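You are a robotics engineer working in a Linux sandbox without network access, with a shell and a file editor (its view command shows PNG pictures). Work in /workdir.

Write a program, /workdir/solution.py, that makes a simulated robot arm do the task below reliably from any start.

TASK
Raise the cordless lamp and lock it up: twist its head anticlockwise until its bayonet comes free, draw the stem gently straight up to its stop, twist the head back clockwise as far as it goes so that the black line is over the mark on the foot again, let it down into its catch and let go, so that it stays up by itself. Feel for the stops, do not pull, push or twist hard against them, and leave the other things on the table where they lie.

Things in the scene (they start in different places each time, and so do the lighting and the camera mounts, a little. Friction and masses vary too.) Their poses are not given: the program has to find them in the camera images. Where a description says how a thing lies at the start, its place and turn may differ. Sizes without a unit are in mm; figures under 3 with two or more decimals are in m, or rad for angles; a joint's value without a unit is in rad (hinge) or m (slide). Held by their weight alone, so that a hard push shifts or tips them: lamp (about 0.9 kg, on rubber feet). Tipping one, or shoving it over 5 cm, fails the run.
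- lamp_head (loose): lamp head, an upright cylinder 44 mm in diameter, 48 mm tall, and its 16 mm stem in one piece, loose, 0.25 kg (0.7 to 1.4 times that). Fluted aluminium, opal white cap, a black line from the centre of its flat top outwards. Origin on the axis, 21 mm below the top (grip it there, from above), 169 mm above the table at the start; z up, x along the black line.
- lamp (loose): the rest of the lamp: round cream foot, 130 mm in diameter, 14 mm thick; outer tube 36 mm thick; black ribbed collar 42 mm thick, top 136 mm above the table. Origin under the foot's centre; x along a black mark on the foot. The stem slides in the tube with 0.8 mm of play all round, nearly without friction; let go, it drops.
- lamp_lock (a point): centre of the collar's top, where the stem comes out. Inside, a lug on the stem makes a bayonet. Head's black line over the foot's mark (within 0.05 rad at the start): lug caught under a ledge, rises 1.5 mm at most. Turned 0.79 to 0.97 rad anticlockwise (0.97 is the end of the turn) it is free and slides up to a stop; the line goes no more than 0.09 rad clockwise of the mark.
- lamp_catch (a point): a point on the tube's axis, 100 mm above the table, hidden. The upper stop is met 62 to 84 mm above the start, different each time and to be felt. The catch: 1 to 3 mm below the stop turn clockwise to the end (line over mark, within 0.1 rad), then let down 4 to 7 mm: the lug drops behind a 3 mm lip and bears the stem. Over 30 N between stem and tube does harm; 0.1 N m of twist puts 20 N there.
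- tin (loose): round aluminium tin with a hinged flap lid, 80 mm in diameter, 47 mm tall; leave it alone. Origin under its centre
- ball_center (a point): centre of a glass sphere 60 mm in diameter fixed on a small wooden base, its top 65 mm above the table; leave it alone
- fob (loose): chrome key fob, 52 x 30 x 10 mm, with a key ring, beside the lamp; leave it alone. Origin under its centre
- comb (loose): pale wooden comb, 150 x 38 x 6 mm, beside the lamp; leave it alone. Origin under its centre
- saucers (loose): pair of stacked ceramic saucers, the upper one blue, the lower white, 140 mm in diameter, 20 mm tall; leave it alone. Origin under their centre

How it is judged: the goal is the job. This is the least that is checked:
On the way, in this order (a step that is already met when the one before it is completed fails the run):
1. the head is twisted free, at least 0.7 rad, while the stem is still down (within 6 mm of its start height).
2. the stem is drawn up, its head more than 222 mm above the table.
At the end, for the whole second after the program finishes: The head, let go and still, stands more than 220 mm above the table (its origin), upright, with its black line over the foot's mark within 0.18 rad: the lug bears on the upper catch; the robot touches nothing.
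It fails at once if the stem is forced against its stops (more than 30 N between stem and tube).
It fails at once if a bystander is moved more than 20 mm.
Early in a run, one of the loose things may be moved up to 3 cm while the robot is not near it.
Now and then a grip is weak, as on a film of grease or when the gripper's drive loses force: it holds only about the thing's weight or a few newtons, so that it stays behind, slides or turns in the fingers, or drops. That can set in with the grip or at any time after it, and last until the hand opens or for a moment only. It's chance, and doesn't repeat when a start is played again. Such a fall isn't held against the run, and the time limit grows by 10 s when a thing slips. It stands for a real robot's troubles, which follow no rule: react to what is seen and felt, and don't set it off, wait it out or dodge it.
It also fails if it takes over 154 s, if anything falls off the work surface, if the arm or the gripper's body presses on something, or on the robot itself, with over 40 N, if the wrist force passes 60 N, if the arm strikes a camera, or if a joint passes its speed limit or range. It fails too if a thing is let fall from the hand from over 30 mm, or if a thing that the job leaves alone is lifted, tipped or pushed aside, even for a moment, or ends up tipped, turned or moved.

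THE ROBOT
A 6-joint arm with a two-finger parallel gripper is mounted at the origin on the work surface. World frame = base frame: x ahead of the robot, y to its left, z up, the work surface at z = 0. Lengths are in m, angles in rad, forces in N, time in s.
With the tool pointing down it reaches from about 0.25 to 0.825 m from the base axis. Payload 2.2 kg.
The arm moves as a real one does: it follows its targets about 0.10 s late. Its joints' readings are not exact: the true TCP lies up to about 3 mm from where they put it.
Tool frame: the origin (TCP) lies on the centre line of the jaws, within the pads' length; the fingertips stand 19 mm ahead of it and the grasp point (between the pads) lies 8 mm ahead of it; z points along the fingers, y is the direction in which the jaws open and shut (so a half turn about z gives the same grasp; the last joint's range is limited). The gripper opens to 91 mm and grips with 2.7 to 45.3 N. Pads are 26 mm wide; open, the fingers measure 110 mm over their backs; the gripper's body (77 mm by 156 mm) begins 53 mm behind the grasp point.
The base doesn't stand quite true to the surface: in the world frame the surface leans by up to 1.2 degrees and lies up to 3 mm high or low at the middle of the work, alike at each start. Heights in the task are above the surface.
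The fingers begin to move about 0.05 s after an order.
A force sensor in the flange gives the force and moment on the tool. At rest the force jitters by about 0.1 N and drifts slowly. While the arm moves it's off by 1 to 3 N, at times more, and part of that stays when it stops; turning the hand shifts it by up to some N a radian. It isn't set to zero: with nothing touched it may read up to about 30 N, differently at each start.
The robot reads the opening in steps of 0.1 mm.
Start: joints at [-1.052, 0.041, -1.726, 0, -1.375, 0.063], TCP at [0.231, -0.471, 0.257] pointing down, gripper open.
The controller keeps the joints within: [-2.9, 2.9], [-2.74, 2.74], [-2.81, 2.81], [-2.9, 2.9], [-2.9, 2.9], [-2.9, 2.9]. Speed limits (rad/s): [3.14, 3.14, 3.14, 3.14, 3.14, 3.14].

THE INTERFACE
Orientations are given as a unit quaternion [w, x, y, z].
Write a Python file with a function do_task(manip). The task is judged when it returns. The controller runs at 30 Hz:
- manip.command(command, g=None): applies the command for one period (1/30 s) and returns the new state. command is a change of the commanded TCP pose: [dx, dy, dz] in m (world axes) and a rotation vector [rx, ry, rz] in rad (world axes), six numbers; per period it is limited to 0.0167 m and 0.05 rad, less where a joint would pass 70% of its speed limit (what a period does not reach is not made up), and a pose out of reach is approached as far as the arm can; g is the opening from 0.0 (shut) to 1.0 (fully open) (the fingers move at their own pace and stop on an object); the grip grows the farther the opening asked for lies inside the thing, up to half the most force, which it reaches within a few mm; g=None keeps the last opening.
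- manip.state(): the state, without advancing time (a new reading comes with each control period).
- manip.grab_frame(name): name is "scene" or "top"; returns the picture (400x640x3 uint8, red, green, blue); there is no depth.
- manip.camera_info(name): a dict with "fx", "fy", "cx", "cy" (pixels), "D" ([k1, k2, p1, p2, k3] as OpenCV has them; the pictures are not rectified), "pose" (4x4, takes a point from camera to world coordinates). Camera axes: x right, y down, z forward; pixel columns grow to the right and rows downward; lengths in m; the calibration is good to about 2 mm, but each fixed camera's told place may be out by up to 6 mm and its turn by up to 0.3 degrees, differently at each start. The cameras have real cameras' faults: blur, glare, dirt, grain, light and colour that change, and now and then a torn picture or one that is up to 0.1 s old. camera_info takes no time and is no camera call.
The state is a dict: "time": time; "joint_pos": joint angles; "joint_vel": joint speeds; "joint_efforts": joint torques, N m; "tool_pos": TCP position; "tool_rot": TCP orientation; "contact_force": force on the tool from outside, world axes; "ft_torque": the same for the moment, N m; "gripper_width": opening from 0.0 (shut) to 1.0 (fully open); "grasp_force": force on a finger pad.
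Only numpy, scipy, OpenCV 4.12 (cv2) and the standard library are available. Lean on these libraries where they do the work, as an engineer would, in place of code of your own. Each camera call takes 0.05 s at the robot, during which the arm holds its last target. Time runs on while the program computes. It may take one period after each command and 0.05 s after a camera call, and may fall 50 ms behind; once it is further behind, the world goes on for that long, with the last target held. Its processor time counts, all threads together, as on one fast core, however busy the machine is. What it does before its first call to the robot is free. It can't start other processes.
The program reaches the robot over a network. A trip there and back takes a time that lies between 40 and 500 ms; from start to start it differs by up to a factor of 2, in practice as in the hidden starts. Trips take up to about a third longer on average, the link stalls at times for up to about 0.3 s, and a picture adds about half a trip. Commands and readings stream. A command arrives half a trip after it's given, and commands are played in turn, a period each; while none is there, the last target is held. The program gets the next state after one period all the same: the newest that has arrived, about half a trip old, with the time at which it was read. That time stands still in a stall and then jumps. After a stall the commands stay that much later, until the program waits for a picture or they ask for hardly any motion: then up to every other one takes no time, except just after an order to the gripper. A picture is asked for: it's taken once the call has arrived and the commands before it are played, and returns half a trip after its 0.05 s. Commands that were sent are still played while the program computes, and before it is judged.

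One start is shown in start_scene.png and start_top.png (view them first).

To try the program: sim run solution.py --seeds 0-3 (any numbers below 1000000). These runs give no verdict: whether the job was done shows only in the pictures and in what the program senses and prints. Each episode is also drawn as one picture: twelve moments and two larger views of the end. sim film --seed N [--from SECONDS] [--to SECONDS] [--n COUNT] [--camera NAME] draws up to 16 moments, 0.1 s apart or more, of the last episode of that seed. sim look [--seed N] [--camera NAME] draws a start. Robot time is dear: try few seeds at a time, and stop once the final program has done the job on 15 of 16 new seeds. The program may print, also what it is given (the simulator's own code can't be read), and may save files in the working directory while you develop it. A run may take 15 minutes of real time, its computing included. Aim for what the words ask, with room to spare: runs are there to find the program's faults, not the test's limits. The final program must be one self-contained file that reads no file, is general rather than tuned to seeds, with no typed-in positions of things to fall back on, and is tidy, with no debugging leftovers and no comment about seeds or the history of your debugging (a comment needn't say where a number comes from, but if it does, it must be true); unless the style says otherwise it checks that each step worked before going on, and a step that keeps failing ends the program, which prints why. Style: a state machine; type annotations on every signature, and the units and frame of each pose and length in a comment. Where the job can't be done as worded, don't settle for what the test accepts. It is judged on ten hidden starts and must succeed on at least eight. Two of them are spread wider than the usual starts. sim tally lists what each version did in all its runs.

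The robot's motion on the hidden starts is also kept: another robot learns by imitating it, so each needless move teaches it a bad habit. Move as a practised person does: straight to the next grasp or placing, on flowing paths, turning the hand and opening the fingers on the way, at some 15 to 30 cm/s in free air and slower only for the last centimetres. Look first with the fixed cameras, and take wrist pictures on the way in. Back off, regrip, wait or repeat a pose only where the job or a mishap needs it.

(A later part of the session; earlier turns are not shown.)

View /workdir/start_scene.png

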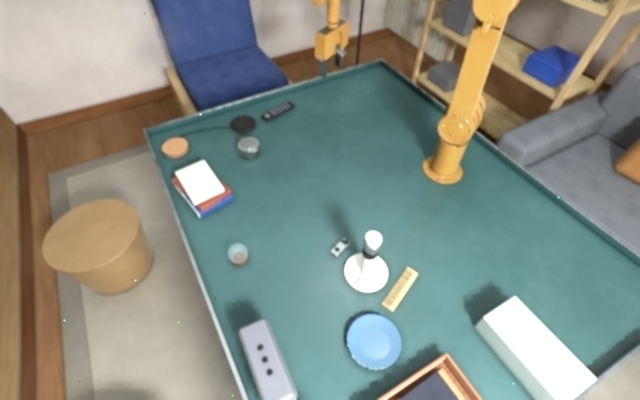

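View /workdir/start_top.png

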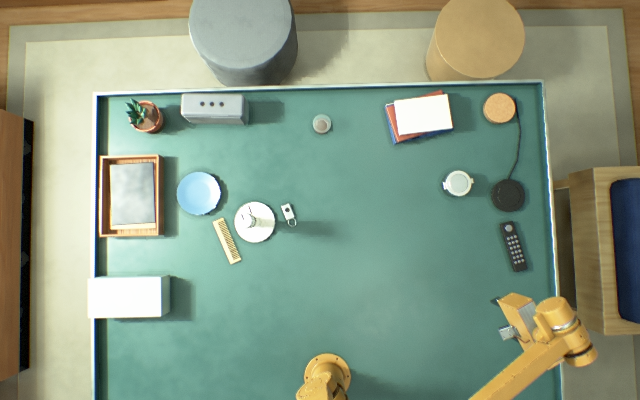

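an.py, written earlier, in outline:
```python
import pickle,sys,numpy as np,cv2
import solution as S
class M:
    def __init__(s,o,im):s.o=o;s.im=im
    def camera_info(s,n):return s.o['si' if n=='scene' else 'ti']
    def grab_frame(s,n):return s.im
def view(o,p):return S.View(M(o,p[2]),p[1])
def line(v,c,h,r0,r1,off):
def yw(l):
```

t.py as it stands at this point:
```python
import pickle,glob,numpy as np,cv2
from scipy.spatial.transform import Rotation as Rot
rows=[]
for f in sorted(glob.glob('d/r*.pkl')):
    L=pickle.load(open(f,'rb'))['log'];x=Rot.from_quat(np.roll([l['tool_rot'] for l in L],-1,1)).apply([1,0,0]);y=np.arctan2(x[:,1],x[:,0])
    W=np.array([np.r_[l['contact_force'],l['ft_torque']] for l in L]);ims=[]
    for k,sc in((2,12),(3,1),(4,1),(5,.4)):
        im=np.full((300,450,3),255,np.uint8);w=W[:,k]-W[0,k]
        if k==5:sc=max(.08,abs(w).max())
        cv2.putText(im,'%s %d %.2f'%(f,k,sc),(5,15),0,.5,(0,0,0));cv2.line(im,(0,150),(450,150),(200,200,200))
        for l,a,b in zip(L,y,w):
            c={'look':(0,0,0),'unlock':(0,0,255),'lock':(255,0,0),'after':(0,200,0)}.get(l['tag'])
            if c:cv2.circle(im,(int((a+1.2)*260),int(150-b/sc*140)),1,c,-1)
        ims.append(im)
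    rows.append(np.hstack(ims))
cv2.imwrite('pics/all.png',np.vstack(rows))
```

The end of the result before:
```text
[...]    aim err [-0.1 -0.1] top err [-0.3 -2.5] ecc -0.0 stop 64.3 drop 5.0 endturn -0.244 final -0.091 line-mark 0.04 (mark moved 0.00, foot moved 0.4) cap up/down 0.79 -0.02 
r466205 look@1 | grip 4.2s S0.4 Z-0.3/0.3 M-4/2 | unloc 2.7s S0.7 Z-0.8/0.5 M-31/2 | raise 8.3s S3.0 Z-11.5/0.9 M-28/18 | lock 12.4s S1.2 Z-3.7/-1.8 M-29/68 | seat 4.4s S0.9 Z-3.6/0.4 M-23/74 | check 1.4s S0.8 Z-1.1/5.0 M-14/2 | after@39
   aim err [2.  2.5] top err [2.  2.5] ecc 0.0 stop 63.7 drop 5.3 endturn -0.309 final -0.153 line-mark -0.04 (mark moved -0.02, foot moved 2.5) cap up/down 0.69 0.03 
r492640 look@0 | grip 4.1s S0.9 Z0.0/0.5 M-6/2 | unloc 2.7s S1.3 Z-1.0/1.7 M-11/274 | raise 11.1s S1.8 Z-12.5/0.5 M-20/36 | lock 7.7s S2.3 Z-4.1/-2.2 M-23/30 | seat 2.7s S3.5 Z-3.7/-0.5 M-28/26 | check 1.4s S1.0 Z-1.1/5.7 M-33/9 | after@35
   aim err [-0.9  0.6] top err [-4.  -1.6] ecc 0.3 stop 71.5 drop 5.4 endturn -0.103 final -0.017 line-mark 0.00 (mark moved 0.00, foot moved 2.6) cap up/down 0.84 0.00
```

```bash
cd /workdir; python3 pl.py r465807 19; cp pics/pl.png pics/pl1.png;  python3 pl.py r466205 19; cat > t.py <<'E'
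import an,pickle,cv2,numpy as np,solution as S,sys
ims=[];fs=[]
for n in sys.argv[1:]:
    o=pickle.load(open('d/%s.pkl'%n,'rb'));ims.append(cv2.cvtColor(cv2.imread('d/%s_end.png'%n,0),8))
    sc=[p for p in o['pics'] if p[1]=='scene'];c=o['ev']['aim']['axis']
    print(n,[(p[0],(S.fit_rim(an.view(o,p),c)[0]-c)*1e3,round(S.fit_rim(an.view(o,p),c)[1],2)) for p in sc])
    p=sc[0];v=an.view(o,p);R=S.Rotation.from_quat(np.roll(p[3]['tool_rot'],-1))
    u,w=np.meshgrid(np.arange(-.1,.1,.0008),np.arange(-.2,0,.0008));P=np.stack([u,-.078+0*u,w],-1)@R.as_matrix().T+p[3]['tool_pos']
    fs.append(v.sample(p[2],P)[:250,:250,::-1]);ims[-1]=ims[-1][:250,:250]
cv2.imwrite('pics/all.png',cv2.resize(np.vstack([np.hstack(ims),np.hstack(fs)]),None,fx=1.3,fy=1.3))
E
python3 t.py r465807 r492970 r452657 r487801 r466205 r492640
```

View /workdir/pics/pl1.png

View /workdir/pics/pl.png

View /workdir/pics/all.png

```text
r465807 [('aim', array([ 0.8, -1.4]), 0.89), ('check', array([ 0.9, -0.6]), 0.86), ('after', array([ 0.8, -0.7]), 0.86)]
r492970 [('aim', array([1.4, 0.3]), 0.79), ('check', array([3.5, 0.5]), 0.82), ('after', array([3.6, 0.6]), 0.69)]
r452657 [('aim', array([-5.2,  1.8]), 0.83), ('check', array([-5.3,  2. ]), 0.82), ('after', array([-5.3,  2. ]), 0.83)]
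r487801 [('aim', array([ 2.7, -0.2]), 0.72), ('check', array([2.1, 0.1]), 0.81), ('after', array([2.1, 0.3]), 0.81)]
r466205 [('aim', array([-7.9,  3.6]), 0.85), ('aim', array([-8. ,  3.8]), 0.86), ('check', array([-5.7,  4.5]), 0.85), ('after', array([-5.9,  4.6]), 0.78)]
r492640 [('aim', array([-1.2,  4.5]), 0.81), ('check', array([1.4, 4.4]), 0.82), ('after', array([1.4, 4.4]), 0.86)]
```

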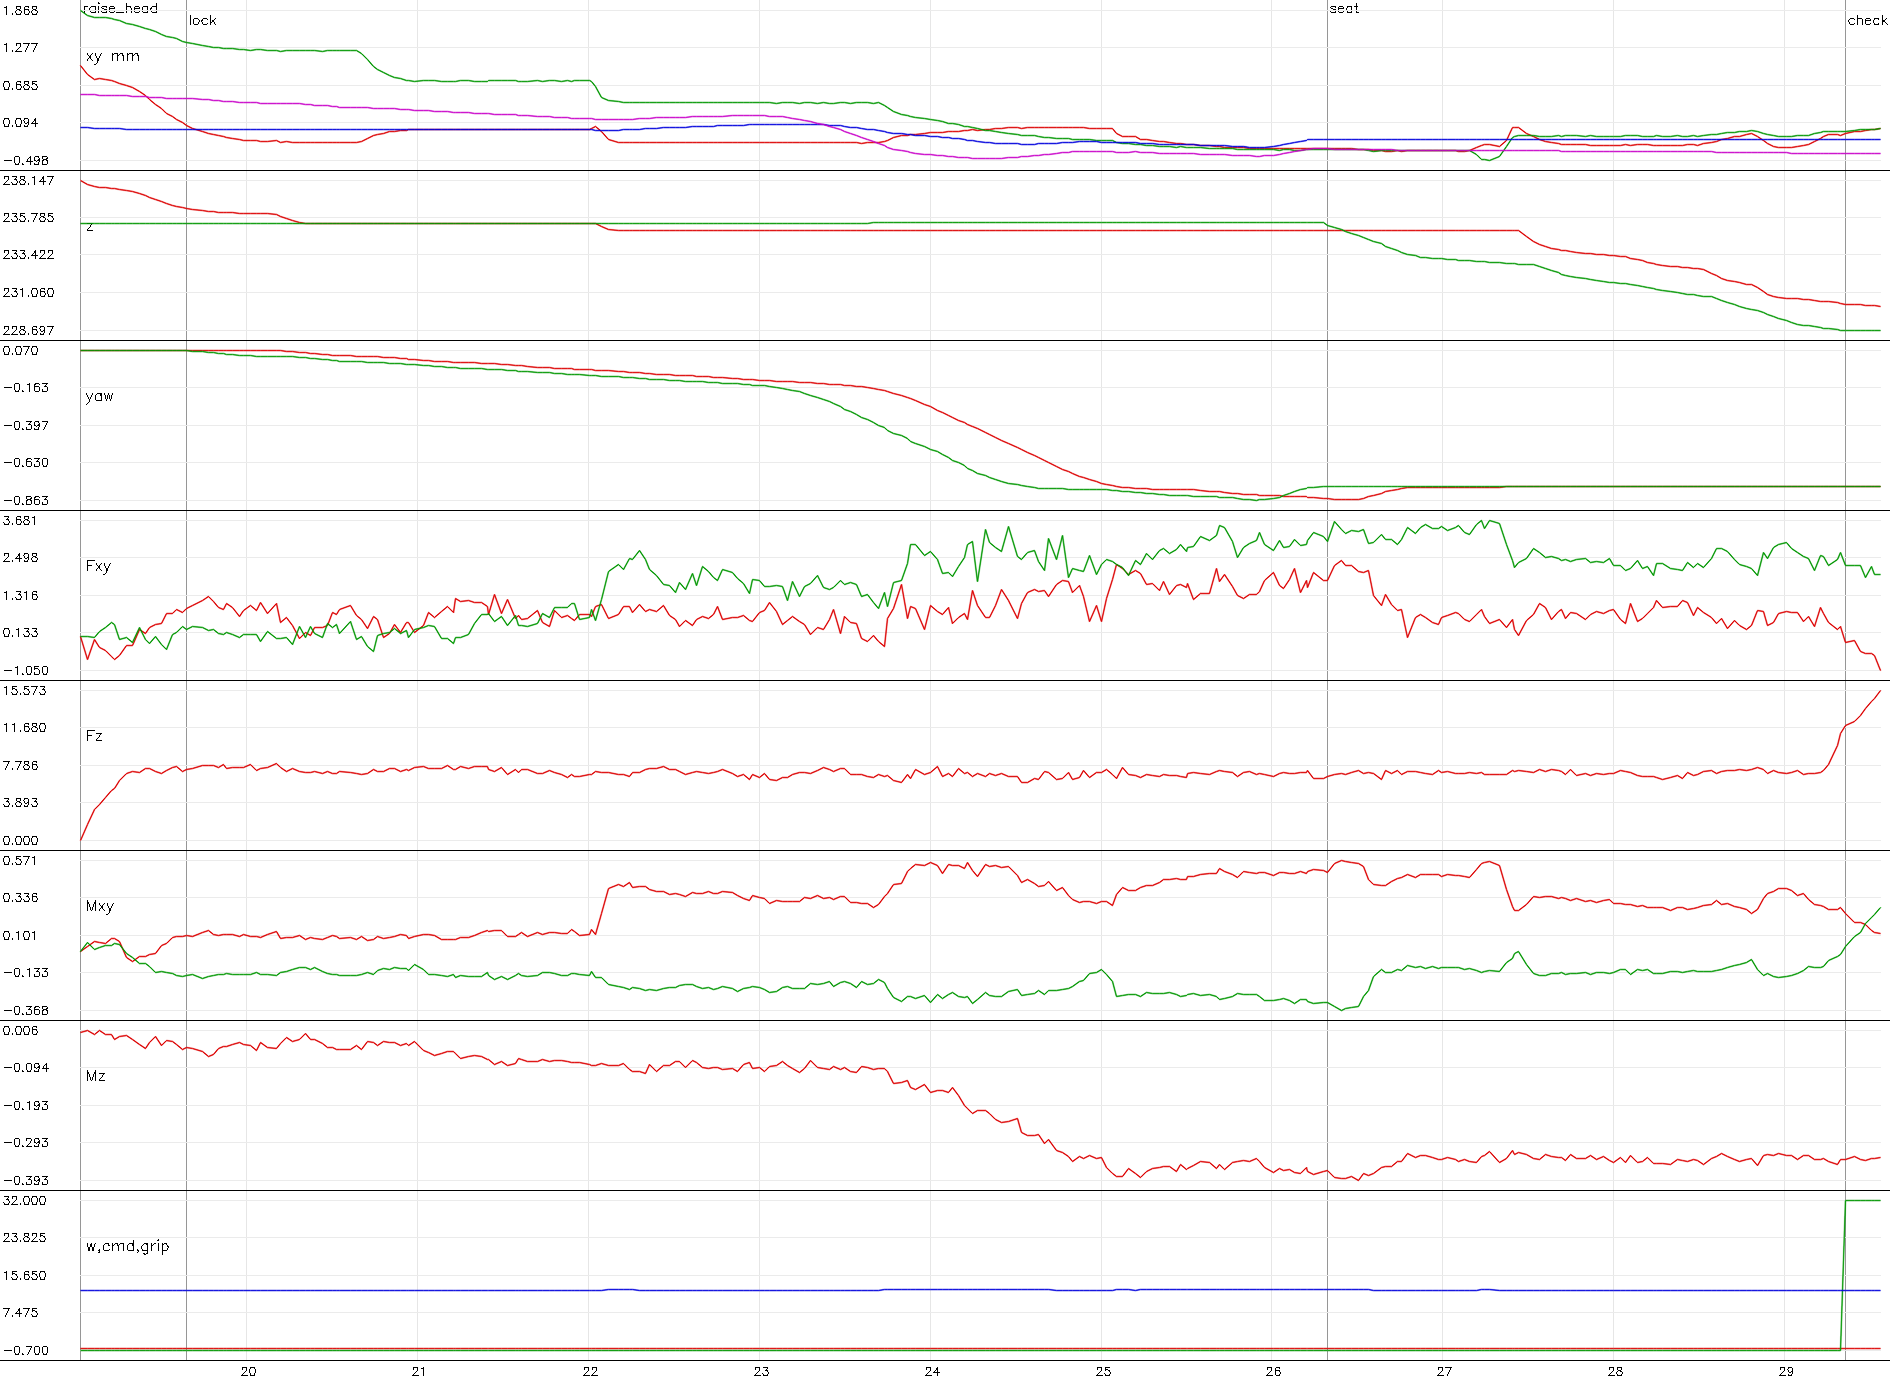

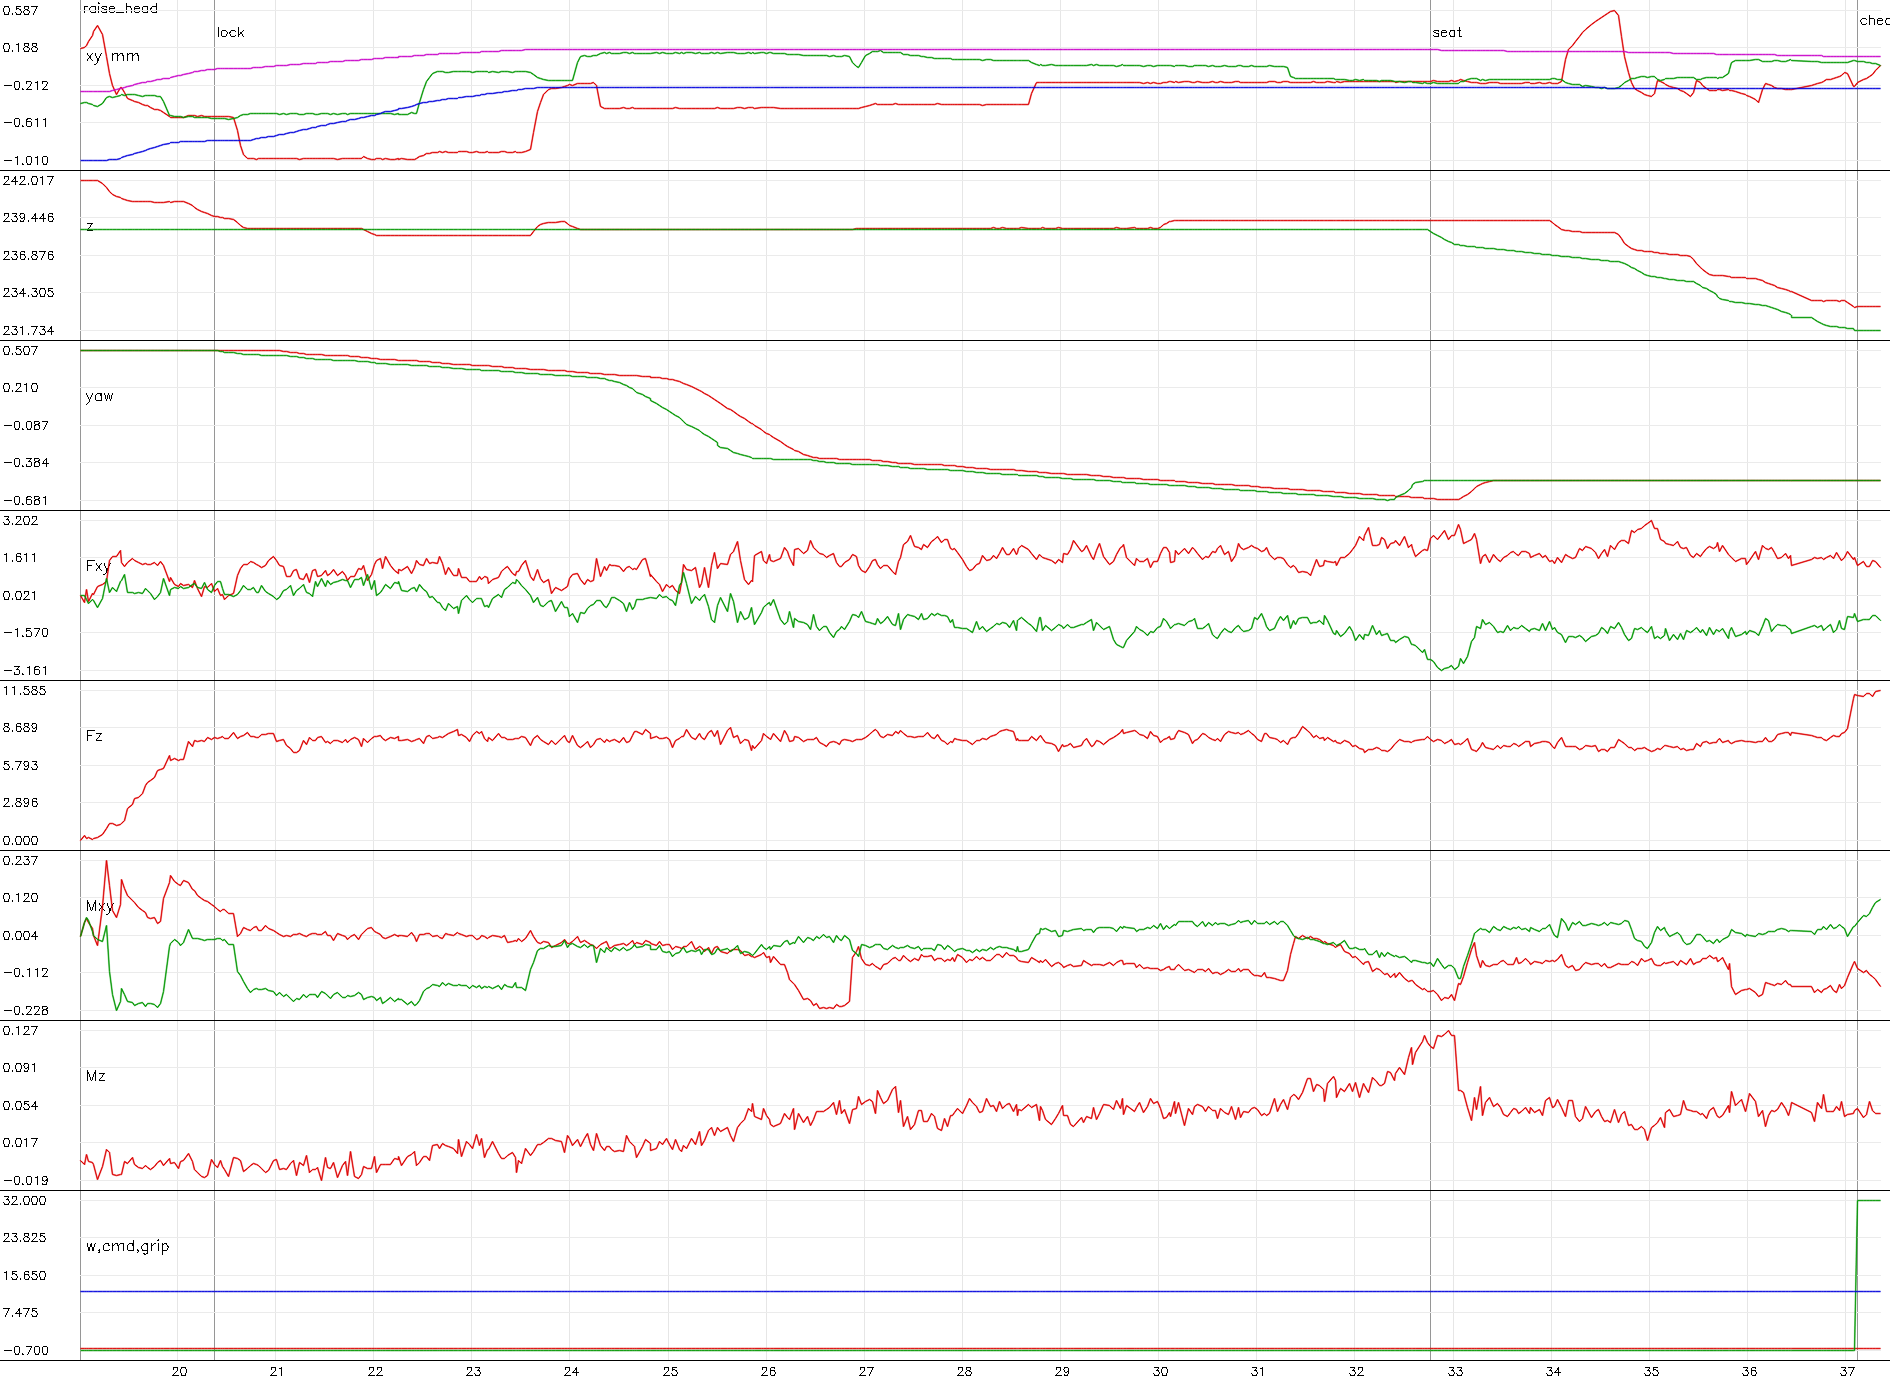

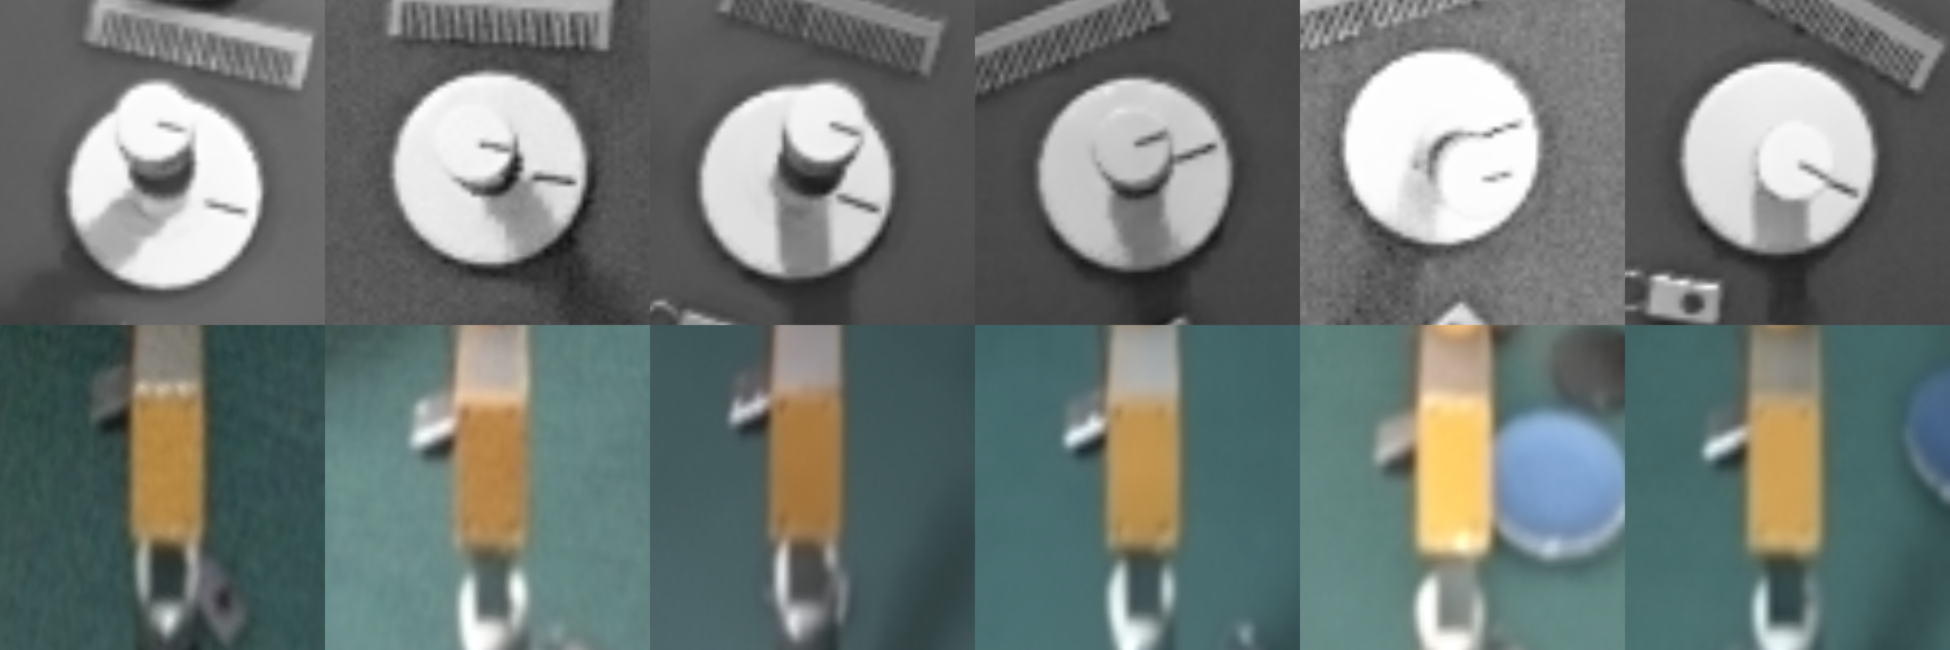

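```bash
cd /workdir; cat > t.py <<'E'
import an,pickle,cv2,glob,numpy as np,solution as S
from scipy import ndimage
ims=[]
for f in sorted(glob.glob('d/r*.pkl')):
    o=pickle.load(open(f,'rb'))
    for p in o['pics']:
      if p[0]=='aim':
        v=an.view(o,p);R=S.Rotation.from_quat(np.roll(p[3]['tool_rot'],-1))
        xs=np.arange(-.045,.045,.0005);zs=-.111+np.arange(-.075,.075,.0005)
        P=np.stack(np.broadcast_arrays(xs,-.078,zs[:,None]),-1)@R.as_matrix().T+p[3]['tool_pos']
        im=p[2].astype(np.float32);out=[]
        for Y in (v.yellow,np.maximum(v.yellow,0),(im[...,0]-im[...,2])/(im[...,0]+im[...,2]+20)):
            y=v.sample(Y,P);g=ndimage.gaussian_filter1d(y[abs(zs+.111)<.025].mean(0),3,order=1,mode='nearest');l,r=xs[g.argmax()],xs[g.argmin()]
            g=ndimage.gaussian_filter1d(y[:,abs(xs-(l+r)/2)<.012].mean(1),3,order=1,mode='nearest');a,b=zs[g.argmax()],zs[g.argmin()]
            out.append(np.array([r-l,b-a,(l+r)/2,(a+b)/2])*1e3)
        print(f,'%.1f'%p[3]['time'],*out)
    a=o['pics'][0][2];b=[p for p in o['pics'] if p[1]=='top'][-1][2]
    g=lambda i:cv2.GaussianBlur(i[...,0].astype(np.float32),(0,0),1)
    a,b=g(a),g(b);b*=a.mean()/b.mean();ims.append(np.clip(128+(a-b),0,255)[80:330,100:560].astype(np.uint8))
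while len(ims)%4:ims.append(ims[0]*0)
cv2.imwrite('pics/all.png',np.vstack([np.hstack(ims[i:i+4]) for i in range(0,len(ims),4)]))
E
python3 t.py
```

View /workdir/pics/all.png

```text
d/r452657.pkl 4.6 [  44.    91.    -4.5 -114. ] [  43.5   91.    -4.2 -114. ] [  49.    93.5   -4.5 -109.2]
d/r455844.pkl 4.5 [  44.    93.     0.5 -106.5] [  43.    93.     0.5 -106.5] [  51.5   97.5   -0.7 -102.7]
d/r465807.pkl 4.8 [  45.    89.5    2.5 -112.2] [  45.    89.5    2.5 -112.2] [  52.    97.5    2.5 -107.7]
d/r466205.pkl 4.2 [  46.    77.5   -5.5 -110.2] [  45.    77.5   -6.  -110.2] [  53.    76.5   -7.  -110.2]
d/r466205.pkl 5.2 [  45.    91.5   -5.5 -107.2] [  44.    91.5   -6.  -107.2] [  52.5   75.5   -6.7 -110.2]
d/r467268.pkl 3.3 [  45.5   90.    -5.7 -101.5] [  45.5   90.    -5.7 -101.5] [ 54.5  99.   -5.7 -96.5]
d/r473372.pkl 4.4 [  44.    91.5   -4.5 -117.7] [  44.    91.5   -4.5 -117.7] [  51.    97.5   -5.  -113.7]
d/r480297.pkl 4.0 [  45.    89.    -0.5 -108.5] [  45.    89.    -0.5 -108.5] [  54.    96.5   -0.5 -104.2]
d/r487801.pkl 4.4 [  44.5   90.5    3.3 -109.2] [  44.    90.5    3.  -109.2] [  50.5   95.     2.8 -105. ]
d/r492640.pkl 4.1 [  45.   93.   -2. -107.] [  44.5   93.    -2.2 -107. ] [  52.5   98.5   -2.7 -102.2]
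d/r492970.pkl 4.5 [  43.5   93.5    2.3 -110.2] [  43.    93.5    2.  -110.2] [  42.    92.5    3.5 -103.7]
```

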